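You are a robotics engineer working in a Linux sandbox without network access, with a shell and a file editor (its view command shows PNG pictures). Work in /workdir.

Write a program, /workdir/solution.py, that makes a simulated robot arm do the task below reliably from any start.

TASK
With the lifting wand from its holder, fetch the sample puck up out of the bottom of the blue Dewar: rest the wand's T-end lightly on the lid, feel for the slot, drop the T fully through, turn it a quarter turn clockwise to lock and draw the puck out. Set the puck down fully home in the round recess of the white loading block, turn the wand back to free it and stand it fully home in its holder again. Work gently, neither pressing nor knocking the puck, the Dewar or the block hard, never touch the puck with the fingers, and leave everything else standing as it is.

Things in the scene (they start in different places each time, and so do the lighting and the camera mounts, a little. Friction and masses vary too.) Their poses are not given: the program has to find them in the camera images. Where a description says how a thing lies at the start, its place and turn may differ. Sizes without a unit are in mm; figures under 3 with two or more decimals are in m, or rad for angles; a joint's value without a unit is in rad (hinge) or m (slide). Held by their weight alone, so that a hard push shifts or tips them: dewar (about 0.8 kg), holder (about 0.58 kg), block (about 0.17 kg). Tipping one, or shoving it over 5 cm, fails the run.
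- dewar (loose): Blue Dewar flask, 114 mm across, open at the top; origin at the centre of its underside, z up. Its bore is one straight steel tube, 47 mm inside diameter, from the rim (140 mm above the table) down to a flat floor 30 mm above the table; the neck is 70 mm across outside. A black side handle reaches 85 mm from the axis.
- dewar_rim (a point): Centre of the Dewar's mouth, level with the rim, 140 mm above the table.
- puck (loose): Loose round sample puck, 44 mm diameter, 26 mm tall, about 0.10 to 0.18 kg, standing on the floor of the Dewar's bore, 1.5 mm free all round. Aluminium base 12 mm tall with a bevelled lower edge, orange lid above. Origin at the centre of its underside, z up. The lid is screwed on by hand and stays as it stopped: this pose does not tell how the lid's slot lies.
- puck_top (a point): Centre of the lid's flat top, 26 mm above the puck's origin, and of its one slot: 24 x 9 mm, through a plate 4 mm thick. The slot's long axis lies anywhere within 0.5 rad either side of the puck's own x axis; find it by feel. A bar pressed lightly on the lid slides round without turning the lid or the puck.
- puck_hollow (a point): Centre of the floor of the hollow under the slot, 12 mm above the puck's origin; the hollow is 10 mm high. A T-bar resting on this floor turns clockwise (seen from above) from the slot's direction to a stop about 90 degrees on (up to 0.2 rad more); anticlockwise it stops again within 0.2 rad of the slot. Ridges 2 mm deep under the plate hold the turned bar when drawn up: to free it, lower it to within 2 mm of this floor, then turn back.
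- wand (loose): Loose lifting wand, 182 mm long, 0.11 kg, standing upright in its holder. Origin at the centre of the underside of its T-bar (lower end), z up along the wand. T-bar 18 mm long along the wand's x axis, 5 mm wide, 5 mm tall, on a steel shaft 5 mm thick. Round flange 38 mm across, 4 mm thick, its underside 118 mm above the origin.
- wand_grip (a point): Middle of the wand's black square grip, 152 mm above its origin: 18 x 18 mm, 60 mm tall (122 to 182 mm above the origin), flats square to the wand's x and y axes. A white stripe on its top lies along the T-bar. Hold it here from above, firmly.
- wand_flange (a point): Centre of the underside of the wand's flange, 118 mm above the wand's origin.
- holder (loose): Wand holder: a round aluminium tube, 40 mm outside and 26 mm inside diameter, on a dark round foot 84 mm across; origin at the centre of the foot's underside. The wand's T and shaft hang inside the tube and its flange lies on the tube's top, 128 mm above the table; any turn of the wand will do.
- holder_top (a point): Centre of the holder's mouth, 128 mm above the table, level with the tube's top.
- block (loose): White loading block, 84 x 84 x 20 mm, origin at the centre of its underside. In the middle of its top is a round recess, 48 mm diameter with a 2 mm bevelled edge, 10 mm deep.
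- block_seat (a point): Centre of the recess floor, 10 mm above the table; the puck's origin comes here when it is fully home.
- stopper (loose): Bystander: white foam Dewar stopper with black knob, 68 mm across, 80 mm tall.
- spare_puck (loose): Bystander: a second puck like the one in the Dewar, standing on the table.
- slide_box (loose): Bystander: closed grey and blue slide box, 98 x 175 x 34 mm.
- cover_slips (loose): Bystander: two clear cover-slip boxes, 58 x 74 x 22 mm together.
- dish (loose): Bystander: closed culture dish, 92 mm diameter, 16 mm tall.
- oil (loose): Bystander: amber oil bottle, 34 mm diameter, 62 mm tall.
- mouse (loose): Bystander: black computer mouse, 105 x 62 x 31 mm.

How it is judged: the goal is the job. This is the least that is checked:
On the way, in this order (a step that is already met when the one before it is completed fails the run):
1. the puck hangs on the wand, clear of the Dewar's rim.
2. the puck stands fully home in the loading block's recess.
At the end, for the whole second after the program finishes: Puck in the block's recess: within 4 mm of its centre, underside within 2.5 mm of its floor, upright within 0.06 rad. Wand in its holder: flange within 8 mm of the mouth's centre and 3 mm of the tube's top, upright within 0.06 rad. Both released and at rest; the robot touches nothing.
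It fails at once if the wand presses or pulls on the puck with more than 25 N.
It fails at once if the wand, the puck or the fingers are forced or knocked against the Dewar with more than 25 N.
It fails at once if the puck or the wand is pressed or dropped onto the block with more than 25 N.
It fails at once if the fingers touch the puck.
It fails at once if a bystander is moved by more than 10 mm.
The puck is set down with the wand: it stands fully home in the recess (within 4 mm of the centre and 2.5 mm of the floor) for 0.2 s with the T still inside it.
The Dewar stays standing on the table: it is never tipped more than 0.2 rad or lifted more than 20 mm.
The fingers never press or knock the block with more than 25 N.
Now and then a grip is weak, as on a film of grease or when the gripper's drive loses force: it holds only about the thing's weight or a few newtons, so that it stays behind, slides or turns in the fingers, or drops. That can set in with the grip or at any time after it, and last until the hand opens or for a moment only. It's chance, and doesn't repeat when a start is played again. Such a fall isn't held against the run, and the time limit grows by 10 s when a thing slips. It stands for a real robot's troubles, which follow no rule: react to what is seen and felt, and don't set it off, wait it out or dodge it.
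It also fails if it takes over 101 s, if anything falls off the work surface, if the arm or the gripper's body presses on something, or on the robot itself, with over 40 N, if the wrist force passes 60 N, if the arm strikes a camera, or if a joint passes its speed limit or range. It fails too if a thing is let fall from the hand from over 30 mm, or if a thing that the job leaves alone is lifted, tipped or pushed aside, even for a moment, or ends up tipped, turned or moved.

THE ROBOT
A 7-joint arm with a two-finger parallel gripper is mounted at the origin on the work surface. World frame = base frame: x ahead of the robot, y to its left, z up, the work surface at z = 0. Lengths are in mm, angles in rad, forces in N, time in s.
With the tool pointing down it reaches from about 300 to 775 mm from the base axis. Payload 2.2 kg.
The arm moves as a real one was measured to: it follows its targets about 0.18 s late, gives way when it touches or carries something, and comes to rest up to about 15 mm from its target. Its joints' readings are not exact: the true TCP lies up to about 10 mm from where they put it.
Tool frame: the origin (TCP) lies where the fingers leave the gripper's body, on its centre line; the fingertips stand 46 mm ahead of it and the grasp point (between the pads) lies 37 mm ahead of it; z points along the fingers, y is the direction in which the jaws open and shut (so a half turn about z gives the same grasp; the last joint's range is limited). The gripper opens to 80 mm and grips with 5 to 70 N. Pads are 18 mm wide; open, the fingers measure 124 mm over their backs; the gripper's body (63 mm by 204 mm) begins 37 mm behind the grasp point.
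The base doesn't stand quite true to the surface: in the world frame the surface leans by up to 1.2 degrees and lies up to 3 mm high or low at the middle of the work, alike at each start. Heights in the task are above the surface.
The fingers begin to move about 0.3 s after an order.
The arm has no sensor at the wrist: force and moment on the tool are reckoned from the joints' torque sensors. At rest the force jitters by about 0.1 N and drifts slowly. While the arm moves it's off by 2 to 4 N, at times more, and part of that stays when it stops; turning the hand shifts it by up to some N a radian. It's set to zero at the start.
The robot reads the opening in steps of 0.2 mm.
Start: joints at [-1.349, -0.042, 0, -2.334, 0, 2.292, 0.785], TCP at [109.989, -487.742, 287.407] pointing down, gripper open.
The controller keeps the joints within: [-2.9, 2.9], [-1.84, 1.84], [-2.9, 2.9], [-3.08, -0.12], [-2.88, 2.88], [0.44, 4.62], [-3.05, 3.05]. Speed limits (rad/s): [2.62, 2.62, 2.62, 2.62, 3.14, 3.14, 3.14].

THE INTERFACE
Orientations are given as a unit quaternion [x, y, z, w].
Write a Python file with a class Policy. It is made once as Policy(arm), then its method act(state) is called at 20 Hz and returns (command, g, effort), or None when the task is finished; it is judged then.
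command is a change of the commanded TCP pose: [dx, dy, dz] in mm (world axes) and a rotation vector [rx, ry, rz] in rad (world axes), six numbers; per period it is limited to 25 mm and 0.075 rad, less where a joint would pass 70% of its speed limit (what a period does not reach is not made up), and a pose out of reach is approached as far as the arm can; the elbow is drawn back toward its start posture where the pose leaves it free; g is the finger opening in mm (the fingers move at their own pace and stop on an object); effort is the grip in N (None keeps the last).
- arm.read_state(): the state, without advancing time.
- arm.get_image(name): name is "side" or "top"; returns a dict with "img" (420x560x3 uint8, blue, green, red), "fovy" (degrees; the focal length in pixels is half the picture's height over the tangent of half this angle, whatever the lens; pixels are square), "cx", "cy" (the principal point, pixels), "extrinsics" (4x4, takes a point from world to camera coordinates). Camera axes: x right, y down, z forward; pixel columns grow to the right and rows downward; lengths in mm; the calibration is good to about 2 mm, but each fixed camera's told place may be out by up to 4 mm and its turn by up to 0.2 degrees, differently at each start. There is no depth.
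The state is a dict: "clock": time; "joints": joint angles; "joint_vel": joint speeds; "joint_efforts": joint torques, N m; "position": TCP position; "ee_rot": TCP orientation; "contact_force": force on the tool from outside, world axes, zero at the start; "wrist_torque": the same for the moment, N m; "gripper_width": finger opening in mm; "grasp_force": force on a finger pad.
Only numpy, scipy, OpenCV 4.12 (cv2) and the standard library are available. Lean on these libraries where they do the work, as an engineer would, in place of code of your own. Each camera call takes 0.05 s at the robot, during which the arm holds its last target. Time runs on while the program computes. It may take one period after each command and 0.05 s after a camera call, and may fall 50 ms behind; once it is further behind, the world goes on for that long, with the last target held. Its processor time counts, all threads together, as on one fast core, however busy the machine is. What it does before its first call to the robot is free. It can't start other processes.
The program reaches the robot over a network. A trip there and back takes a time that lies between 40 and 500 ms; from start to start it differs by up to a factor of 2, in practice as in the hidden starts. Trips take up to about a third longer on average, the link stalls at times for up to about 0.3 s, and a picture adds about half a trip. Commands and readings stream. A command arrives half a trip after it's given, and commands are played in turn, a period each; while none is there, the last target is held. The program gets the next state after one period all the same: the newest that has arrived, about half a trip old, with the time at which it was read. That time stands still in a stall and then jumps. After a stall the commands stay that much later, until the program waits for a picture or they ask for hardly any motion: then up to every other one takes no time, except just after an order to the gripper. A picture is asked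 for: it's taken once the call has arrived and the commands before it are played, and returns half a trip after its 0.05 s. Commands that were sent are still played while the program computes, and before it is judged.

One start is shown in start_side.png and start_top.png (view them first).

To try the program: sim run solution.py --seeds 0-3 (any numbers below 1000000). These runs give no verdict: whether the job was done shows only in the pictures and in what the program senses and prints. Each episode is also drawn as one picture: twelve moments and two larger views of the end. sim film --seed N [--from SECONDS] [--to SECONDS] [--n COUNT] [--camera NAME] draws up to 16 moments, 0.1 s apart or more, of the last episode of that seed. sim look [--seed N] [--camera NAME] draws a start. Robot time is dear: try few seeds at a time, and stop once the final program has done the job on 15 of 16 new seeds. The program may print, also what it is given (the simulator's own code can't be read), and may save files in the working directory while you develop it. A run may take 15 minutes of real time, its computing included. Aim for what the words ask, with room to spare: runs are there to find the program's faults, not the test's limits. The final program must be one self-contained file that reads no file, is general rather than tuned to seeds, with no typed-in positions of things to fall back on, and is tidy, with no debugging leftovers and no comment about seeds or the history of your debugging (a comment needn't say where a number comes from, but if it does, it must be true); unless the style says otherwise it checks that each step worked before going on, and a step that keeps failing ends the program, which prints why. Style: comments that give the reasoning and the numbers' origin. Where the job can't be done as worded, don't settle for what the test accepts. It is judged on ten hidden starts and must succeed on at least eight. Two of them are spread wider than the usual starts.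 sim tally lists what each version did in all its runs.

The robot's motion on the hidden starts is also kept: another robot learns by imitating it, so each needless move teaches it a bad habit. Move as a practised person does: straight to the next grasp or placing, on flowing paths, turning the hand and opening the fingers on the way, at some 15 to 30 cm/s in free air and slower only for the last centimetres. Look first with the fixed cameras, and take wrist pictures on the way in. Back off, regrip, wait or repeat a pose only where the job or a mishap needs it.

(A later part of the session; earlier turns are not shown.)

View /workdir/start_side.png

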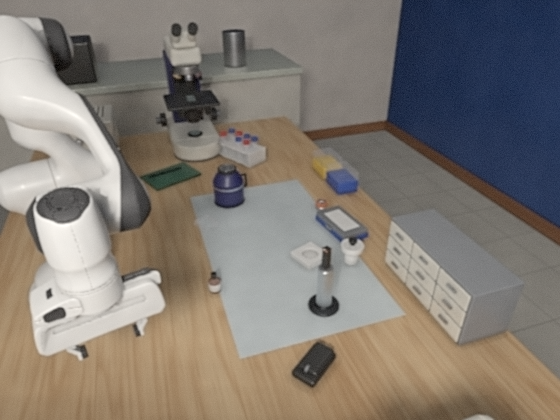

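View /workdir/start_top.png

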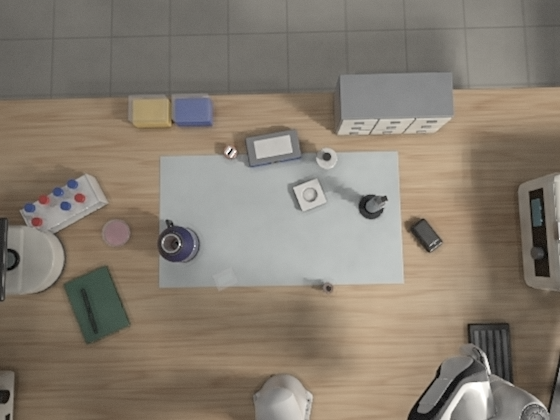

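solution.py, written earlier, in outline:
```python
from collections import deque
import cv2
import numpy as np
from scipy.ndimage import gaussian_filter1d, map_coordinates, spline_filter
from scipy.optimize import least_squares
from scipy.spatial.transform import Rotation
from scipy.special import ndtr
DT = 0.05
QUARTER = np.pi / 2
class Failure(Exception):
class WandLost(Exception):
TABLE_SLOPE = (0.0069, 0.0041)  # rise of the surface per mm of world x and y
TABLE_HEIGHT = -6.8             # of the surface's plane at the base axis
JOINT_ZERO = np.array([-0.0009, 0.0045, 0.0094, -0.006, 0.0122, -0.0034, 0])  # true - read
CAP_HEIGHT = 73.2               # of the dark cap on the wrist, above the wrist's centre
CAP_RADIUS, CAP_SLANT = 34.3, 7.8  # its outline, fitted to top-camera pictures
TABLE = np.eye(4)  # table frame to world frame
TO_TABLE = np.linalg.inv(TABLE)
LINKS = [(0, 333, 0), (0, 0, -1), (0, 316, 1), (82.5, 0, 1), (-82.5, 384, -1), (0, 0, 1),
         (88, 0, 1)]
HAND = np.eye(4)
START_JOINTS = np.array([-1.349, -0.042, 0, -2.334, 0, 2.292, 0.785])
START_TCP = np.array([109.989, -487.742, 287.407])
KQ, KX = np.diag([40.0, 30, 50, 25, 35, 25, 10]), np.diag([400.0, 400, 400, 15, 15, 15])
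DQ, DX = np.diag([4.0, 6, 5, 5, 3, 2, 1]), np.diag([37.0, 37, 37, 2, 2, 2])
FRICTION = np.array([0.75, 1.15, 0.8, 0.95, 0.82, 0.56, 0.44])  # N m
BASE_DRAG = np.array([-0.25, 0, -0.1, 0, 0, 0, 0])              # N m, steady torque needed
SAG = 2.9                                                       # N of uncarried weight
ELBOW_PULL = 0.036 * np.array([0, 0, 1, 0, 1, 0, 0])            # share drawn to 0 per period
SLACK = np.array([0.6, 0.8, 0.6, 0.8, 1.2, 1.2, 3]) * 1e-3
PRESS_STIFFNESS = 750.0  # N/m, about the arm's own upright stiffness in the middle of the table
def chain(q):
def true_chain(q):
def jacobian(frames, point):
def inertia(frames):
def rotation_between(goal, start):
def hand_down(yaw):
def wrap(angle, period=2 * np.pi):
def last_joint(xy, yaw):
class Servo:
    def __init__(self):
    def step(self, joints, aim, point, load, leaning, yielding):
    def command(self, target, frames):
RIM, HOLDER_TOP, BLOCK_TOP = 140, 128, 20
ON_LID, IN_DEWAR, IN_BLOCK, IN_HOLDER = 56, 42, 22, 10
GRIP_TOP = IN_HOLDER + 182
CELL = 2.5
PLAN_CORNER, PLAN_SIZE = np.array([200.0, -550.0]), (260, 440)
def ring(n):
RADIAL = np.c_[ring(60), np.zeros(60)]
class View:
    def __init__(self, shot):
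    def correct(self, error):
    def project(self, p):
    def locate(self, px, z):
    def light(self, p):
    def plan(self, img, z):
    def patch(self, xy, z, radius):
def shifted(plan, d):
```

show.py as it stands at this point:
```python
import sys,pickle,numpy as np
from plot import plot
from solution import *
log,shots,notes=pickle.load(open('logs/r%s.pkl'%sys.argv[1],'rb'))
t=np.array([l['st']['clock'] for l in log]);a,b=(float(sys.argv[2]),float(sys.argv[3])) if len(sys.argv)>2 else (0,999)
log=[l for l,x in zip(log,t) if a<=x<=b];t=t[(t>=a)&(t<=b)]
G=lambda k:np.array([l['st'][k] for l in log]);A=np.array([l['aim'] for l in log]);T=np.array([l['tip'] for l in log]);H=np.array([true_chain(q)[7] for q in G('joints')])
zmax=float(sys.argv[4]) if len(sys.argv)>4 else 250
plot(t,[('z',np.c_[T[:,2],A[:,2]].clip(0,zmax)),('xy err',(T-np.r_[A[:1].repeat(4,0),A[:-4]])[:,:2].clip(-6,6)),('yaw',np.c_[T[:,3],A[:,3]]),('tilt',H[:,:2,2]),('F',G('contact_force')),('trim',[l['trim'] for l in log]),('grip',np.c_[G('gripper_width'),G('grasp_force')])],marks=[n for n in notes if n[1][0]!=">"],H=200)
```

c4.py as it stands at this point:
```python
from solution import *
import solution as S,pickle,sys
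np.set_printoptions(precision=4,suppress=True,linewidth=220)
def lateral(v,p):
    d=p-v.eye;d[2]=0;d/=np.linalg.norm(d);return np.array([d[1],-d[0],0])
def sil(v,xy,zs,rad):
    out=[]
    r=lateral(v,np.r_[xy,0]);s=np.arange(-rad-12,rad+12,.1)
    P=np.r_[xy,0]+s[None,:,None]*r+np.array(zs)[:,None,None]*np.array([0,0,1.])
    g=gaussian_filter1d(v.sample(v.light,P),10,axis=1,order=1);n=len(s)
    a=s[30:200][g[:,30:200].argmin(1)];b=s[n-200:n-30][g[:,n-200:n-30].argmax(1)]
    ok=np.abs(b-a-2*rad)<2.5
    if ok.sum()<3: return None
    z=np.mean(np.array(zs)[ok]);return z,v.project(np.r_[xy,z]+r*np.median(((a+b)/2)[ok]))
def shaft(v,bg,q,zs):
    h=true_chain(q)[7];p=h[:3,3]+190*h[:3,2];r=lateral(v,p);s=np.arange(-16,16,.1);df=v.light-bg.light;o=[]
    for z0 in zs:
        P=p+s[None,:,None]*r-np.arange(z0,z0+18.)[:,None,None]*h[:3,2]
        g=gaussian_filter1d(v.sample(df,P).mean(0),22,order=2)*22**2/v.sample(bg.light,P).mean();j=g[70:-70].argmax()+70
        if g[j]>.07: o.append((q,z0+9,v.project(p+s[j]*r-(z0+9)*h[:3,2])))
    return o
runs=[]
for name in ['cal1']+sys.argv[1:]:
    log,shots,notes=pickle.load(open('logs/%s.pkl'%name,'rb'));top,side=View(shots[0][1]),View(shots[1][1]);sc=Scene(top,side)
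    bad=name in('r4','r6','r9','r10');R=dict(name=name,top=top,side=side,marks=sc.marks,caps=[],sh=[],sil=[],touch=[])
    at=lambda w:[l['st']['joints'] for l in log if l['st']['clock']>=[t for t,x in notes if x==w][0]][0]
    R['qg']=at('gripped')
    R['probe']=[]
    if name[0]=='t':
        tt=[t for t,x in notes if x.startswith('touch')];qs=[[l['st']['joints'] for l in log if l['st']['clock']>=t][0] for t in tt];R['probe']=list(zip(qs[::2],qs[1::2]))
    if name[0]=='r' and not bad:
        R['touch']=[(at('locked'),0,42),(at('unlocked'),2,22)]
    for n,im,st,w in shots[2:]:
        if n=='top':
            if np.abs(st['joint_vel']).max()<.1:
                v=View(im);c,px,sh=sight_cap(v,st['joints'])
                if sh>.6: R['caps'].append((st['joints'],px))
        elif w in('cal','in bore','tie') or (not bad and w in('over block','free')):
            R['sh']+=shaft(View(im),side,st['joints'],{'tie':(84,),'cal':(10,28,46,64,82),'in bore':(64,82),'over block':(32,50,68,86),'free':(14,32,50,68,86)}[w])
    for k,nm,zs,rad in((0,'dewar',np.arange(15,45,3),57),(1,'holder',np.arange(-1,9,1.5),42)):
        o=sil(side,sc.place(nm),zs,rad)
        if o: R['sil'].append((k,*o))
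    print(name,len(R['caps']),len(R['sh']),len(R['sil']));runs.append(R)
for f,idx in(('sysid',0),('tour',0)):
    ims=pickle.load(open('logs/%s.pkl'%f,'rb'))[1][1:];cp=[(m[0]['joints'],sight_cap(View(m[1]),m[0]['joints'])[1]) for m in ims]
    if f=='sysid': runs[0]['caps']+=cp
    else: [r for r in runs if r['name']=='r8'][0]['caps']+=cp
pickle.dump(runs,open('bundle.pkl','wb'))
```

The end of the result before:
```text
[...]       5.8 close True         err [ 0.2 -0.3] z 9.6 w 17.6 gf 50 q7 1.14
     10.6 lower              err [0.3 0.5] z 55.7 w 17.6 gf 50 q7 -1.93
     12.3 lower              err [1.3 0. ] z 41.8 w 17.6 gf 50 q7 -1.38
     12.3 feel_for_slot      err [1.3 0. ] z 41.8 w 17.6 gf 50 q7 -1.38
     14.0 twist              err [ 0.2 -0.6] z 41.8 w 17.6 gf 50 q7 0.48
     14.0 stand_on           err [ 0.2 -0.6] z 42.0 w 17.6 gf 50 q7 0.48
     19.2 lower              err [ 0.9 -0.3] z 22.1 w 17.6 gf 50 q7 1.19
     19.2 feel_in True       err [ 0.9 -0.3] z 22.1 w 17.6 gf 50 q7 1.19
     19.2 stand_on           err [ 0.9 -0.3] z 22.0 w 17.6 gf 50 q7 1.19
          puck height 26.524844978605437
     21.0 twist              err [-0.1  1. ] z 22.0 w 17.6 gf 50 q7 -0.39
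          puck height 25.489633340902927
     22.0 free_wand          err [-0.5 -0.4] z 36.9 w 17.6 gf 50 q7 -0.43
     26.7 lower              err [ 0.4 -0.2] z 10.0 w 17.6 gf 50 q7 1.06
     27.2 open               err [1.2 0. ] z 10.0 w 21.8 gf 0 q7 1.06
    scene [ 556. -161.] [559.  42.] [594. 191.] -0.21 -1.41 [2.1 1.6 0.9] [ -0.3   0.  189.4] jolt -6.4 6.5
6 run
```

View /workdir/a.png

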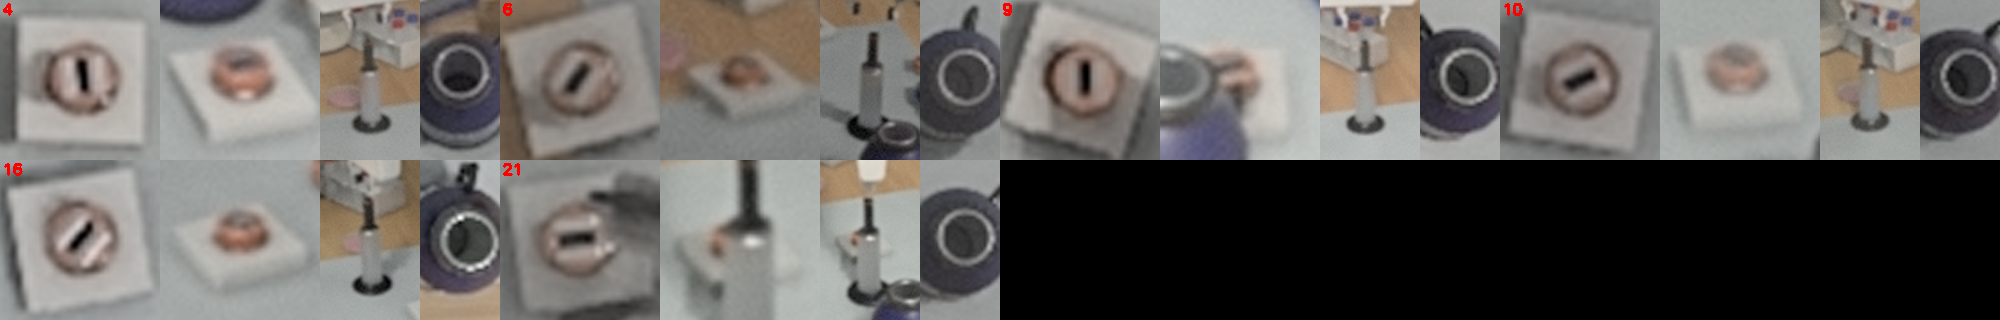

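```bash
cd /workdir; sed -i "s/('trim',\[l\['trim'\] for l in log\])/('jolt',[l.get('jolt',0) for l in log])/" show.py; python3 show.py 16 5 45; cp p.png p2.png; python3 show.py 6 0 45
```

View /workdir/p2.png

View /workdir/p.png

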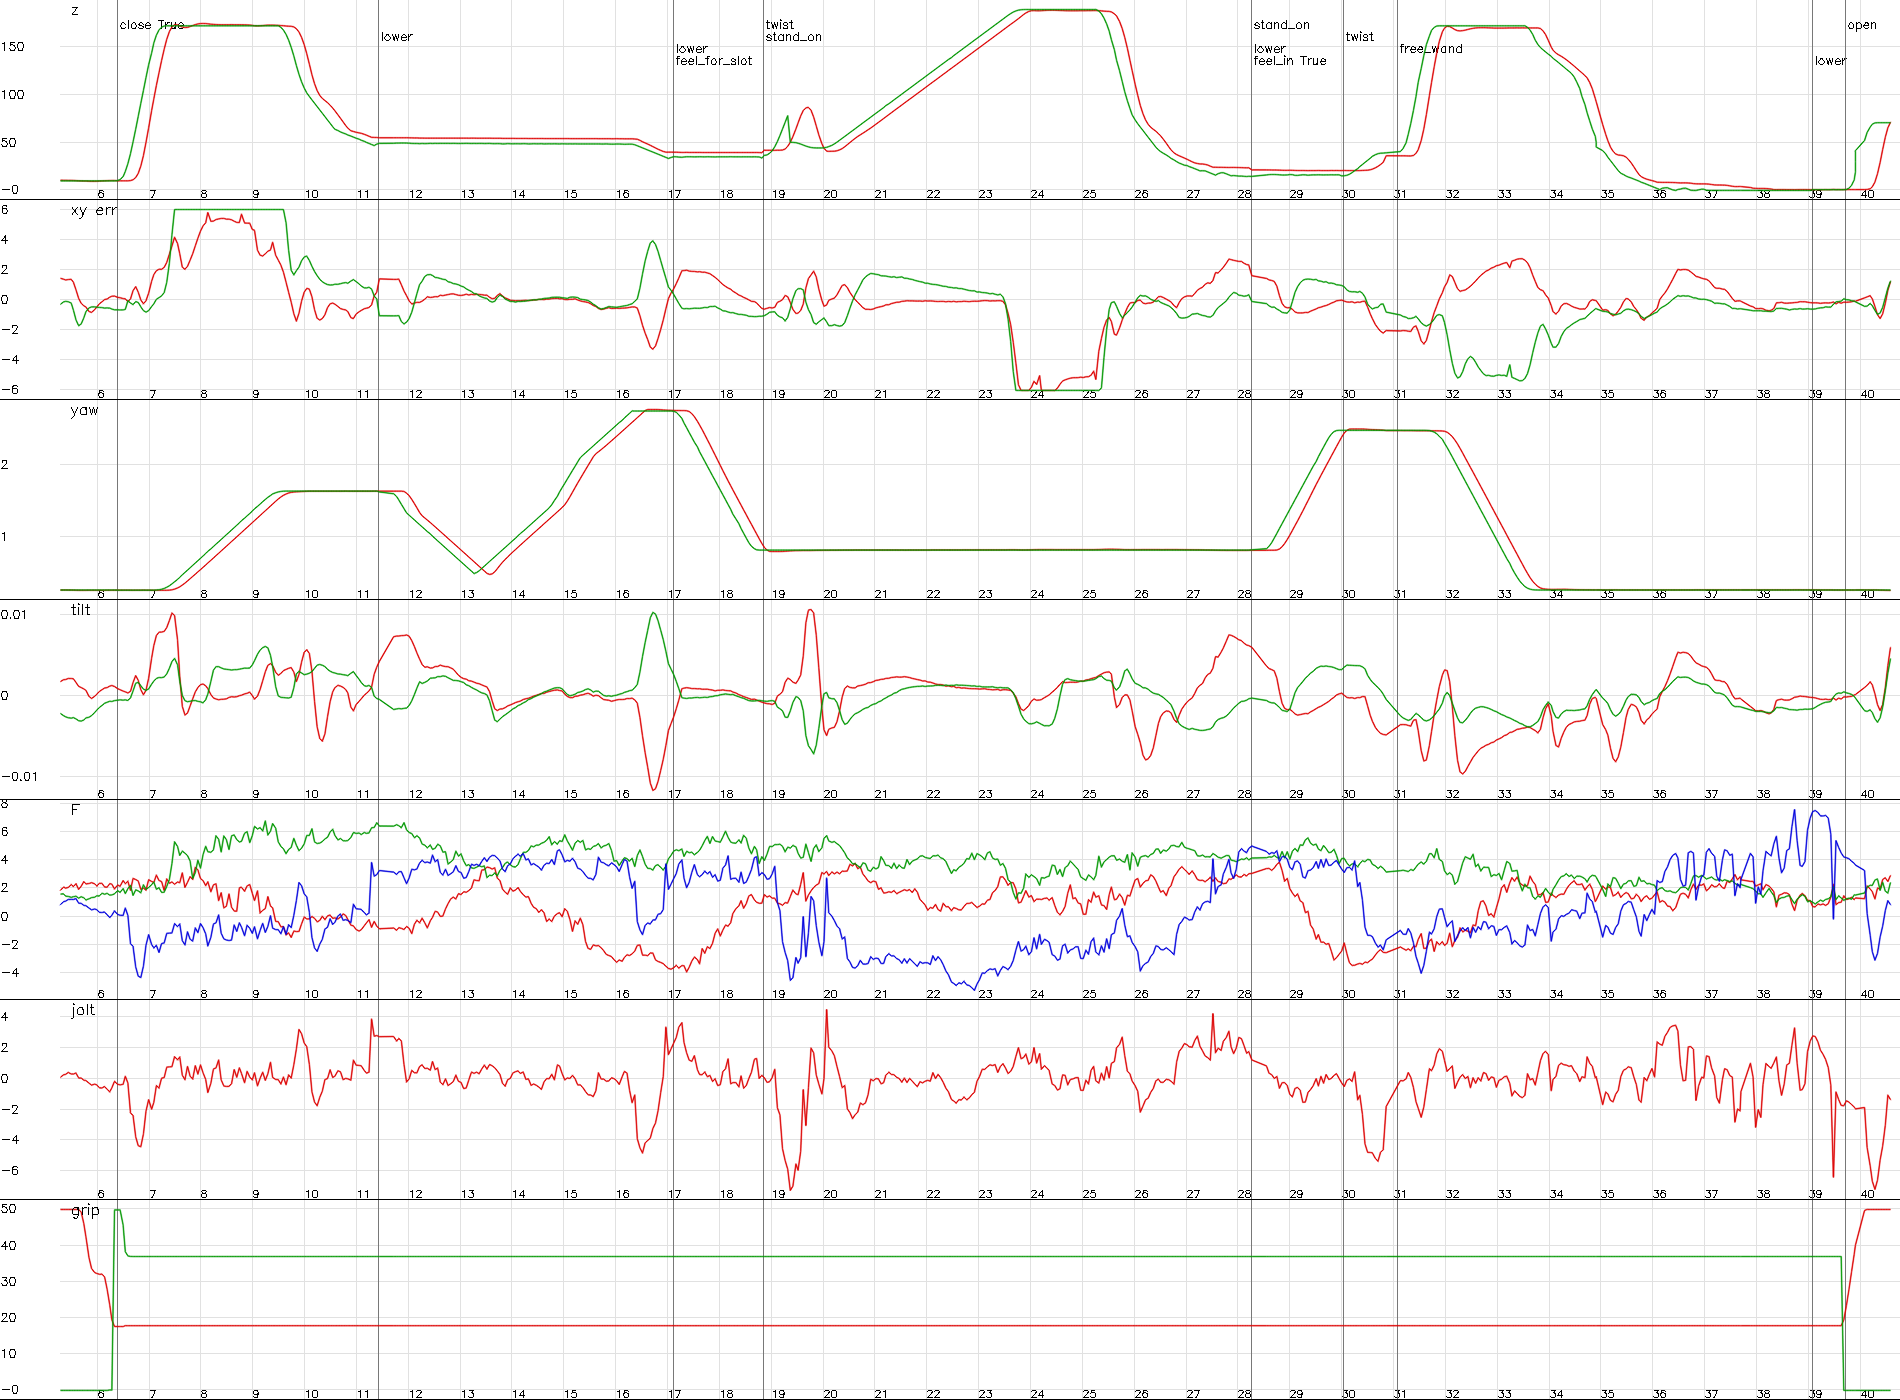

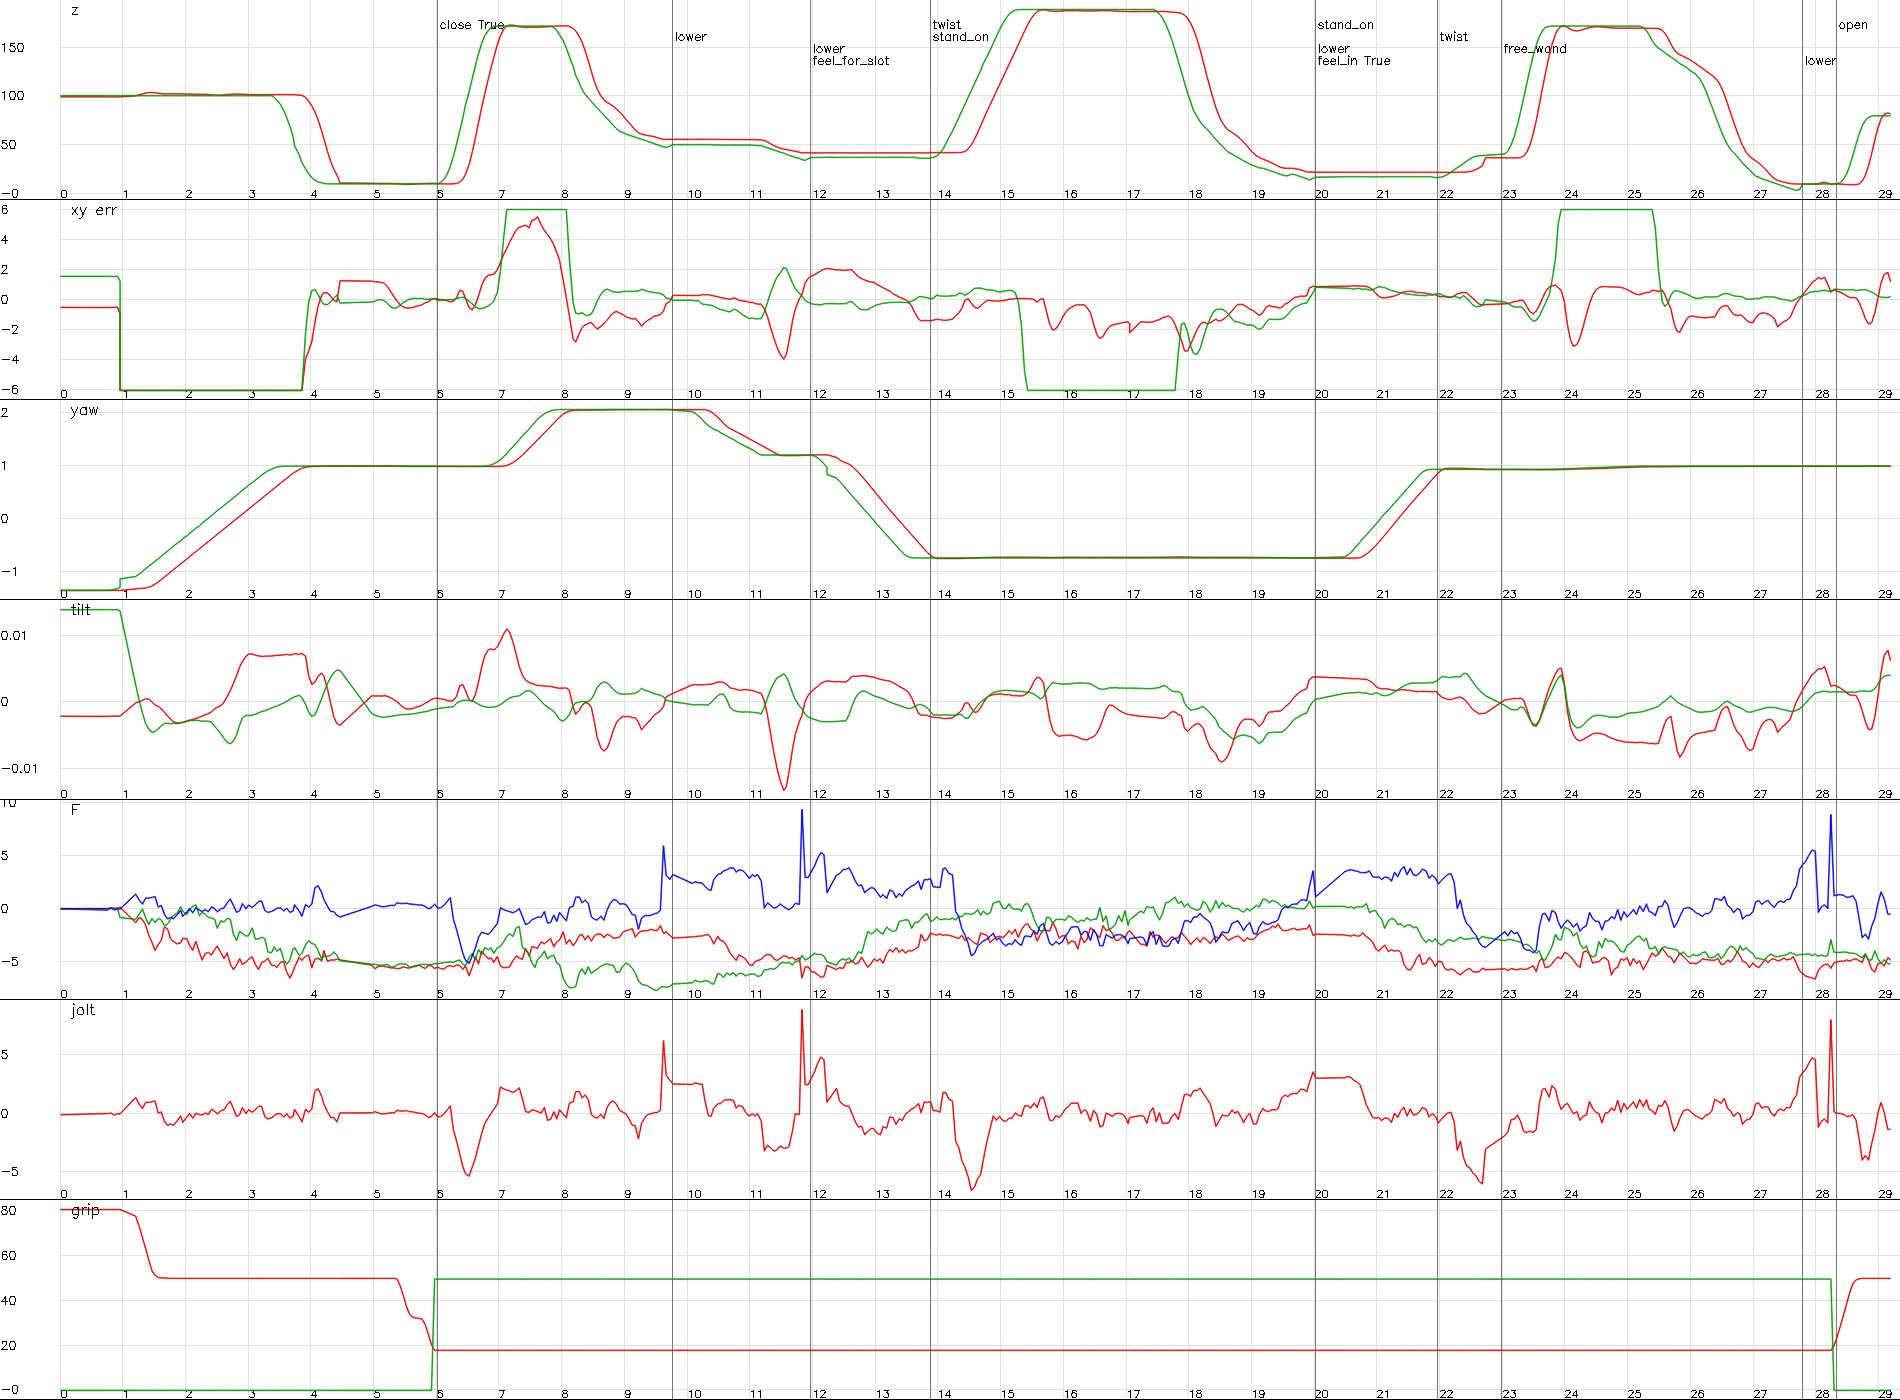

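```bash
cd /workdir; cat > t6.py <<'E'
from solution import *
import solution as S,pickle,glob
np.set_printoptions(precision=2,suppress=True,linewidth=220)
for f in ('t3','t19'):
    log,_,_=pickle.load(open('logs/%s.pkl'%f,'rb'));g=np.array([l['st']['grasp_force'] for l in log]);k=np.where(g>50)[0];print(f,np.where(g[k[0]:]<58)[0],g[k[0]-2:k[0]+5])
def wy(top,xy,span,pen,z=192,lin=False,sides=(20,40,58),half=8.5):
    p, values = top.patch(xy, z, 18)
    if lin: values=np.exp(values)/100
    poses = np.mgrid[-span:span+1,-span:span+1,-15:15].reshape(3,-1).T*[1,1,np.pi/30]
    a, b = in_frames(p, poses)
    face = body = band(a, half) * band(b, half)
    for depth in sides:
        a2, b2 = in_frames(p - (top.eye[:2] - xy) * depth / (top.eye[2] - z), poses)
        body = np.maximum(body, band(a2, half) * band(b2, half))
    stripe = band(b, 1.5)
    parts = np.stack([face, body - face, stripe * band(a, 8), stripe * band(a - 7.5, 2),stripe * band(a + 7.5, 2)], -1)
    sector = np.arctan2(p[:, 1], p[:, 0])[:, None] / (2 * np.pi) * 7
    background = np.maximum(0, 1 - np.abs(wrap(sector - np.arange(7), 7)))
    k, misfit = regress(np.concatenate([parts, (1 - body)[..., None] * background], -1), values)
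    misfit *= (1 + 0.5 * (k[:, 3] + k[:, 4] < 0))*(1+pen*(poses[:,:2]**2).sum(1))
    return poses[misfit.argmin()]
D=[pickle.load(open(f,'rb')) for f in sorted(glob.glob('data/s0*'))]
T=[View(d['top'][0]) for d in D];H=[Scene(t,View(d['side'][0])).place('holder') for t,d in zip(T,D)]
print(np.arange(24)+0.)
for kw in (dict(span=1,pen=0),dict(span=4,pen=0),dict(span=4,pen=.02),dict(span=3,pen=.02,z=187),dict(span=4,pen=.02,lin=True)):
    R=np.array([wy(t,h,**kw) for t,h in zip(T,H)]);print(kw);print(R.T)
rows=[]
for i in (9,16,19,12,0,4,7,13):
    t=T[i];u=np.rint(t.project(np.r_[H[i],192])).astype(int);c=t.bgr[u[1]-9:u[1]+10,u[0]-9:u[0]+10];c=cv2.resize(cv2.normalize(c,None,0,255,cv2.NORM_MINMAX).astype(np.uint8),None,fx=24,fy=24,interpolation=cv2.INTER_NEAREST)
    cv2.circle(c,tuple(((t.project(np.r_[H[i],192])-u+9.5)*24).astype(int)),4,(0,0,255),-1);rows.append(c)
cv2.imwrite('a.png',np.vstack([np.hstack(rows[:4]),np.hstack(rows[4:])]))
E
python3 t6.py
```

View /workdir/a.png

```text
t3 [0] [ 0.    0.   51.52 59.99 59.99 59.99 59.99]
t19 [0] [ 0.    0.   50.77 59.98 59.98 59.98 59.98]
[ 0.  1.  2.  3.  4.  5.  6.  7.  8.  9. 10. 11. 12. 13. 14. 15. 16. 17. 18. 19. 20. 21. 22. 23.]
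{'span': 1, 'pen': 0}
[[-1.    0.   -1.   -1.    0.    0.    1.   -1.    0.    0.   -1.    0.    0.   -1.    0.    0.    1.    0.    0.    0.    0.    1.   -1.   -1.  ]
 [-1.    0.    0.    1.   -1.    1.    0.   -1.    1.   -1.    0.    1.   -1.    0.    1.   -1.   -1.    1.    1.    1.    1.    1.    0.    0.  ]
 [-0.21 -0.42 -0.42  0.21  0.21 -0.73 -0.63 -0.1  -0.52 -1.47 -0.73 -0.73  0.21 -0.1   0.42  0.31 -1.26  0.1   0.21  1.47  0.63 -0.42  0.   -0.1 ]]
{'span': 4, 'pen': 0}
[[-1.    0.   -1.   -1.    0.    0.    1.   -1.    0.   -1.   -1.   -1.    0.   -1.    0.   -1.    1.    0.    0.    0.    0.    3.   -1.   -1.  ]
 [-1.    0.    0.    1.   -1.    1.    0.   -1.    1.   -4.    0.    2.   -1.    0.    1.   -2.   -4.    1.    1.    2.    1.    2.    0.    0.  ]
 [-0.21 -0.42 -0.42  0.21  0.21 -0.73 -0.63 -0.1  -0.52  0.   -0.73 -0.73  0.21 -0.1   0.42  0.21  0.21  0.1   0.21  1.47  0.63 -0.63  0.   -0.1 ]]
{'span': 4, 'pen': 0.02}
[[-1.    0.   -1.   -1.    0.    0.    0.   -1.    0.    0.   -1.    0.    0.   -1.    0.    0.    1.    0.    0.    0.    0.    0.    0.   -1.  ]
 [-1.    0.    0.    1.   -1.    0.    0.   -1.    1.   -4.    0.    1.   -1.    0.    1.   -1.   -4.    1.    1.    2.    1.    0.    0.    0.  ]
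 [-0.21 -0.42 -0.42  0.21  0.21 -0.73 -0.52 -0.1  -0.52  0.   -0.73 -0.73  0.21 -0.1   0.42  0.31  0.21  0.1   0.21  1.47  0.63 -0.21  0.   -0.1 ]]
{'span': 3, 'pen': 0.02, 'z': 187}
[[ 0.    0.   -1.    0.    0.    1.    1.   -1.    0.    0.    0.    0.    0.    0.    0.   -1.    1.    1.    1.    0.    0.    0.    0.    0.  ]
 [ 0.   -1.    1.    0.    1.    0.    0.    0.    0.   -3.    1.    0.    0.    1.    0.   -2.   -3.   -1.    0.    1.   -1.    0.    0.    1.  ]
 [ 1.36 -0.42 -0.42  0.31  0.21 -0.73 -0.52 -0.1  -0.52  0.   -0.73 -0.73  0.21 -0.1   0.31  0.31  0.1   0.1   0.21 -1.57  0.63 -0.21  0.   -0.1 ]]
{'span': 4, 'pen': 0.02, 'lin': True}
[[ 0.    0.   -1.   -1.    0.    1.    1.   -1.    0.   -1.    0.    0.    0.   -1.   -1.   -1.    1.    0.    1.    0.    0.    1.    0.    0.  ]
 [-1.    0.    0.    1.   -1.    0.    0.   -1.    1.   -4.    0.    1.   -1.    0.    0.   -2.   -4.    0.    1.    2.    0.    0.    0.    0.  ]
 [-0.21 -0.42 -0.42  0.21  0.21  0.84 -0.63 -0.1  -0.52  0.   -0.73 -0.73  0.21 -0.1   0.31  0.21  0.1   0.1   0.1   1.47  0.63 -0.31 -0.1  -0.1 ]]
```

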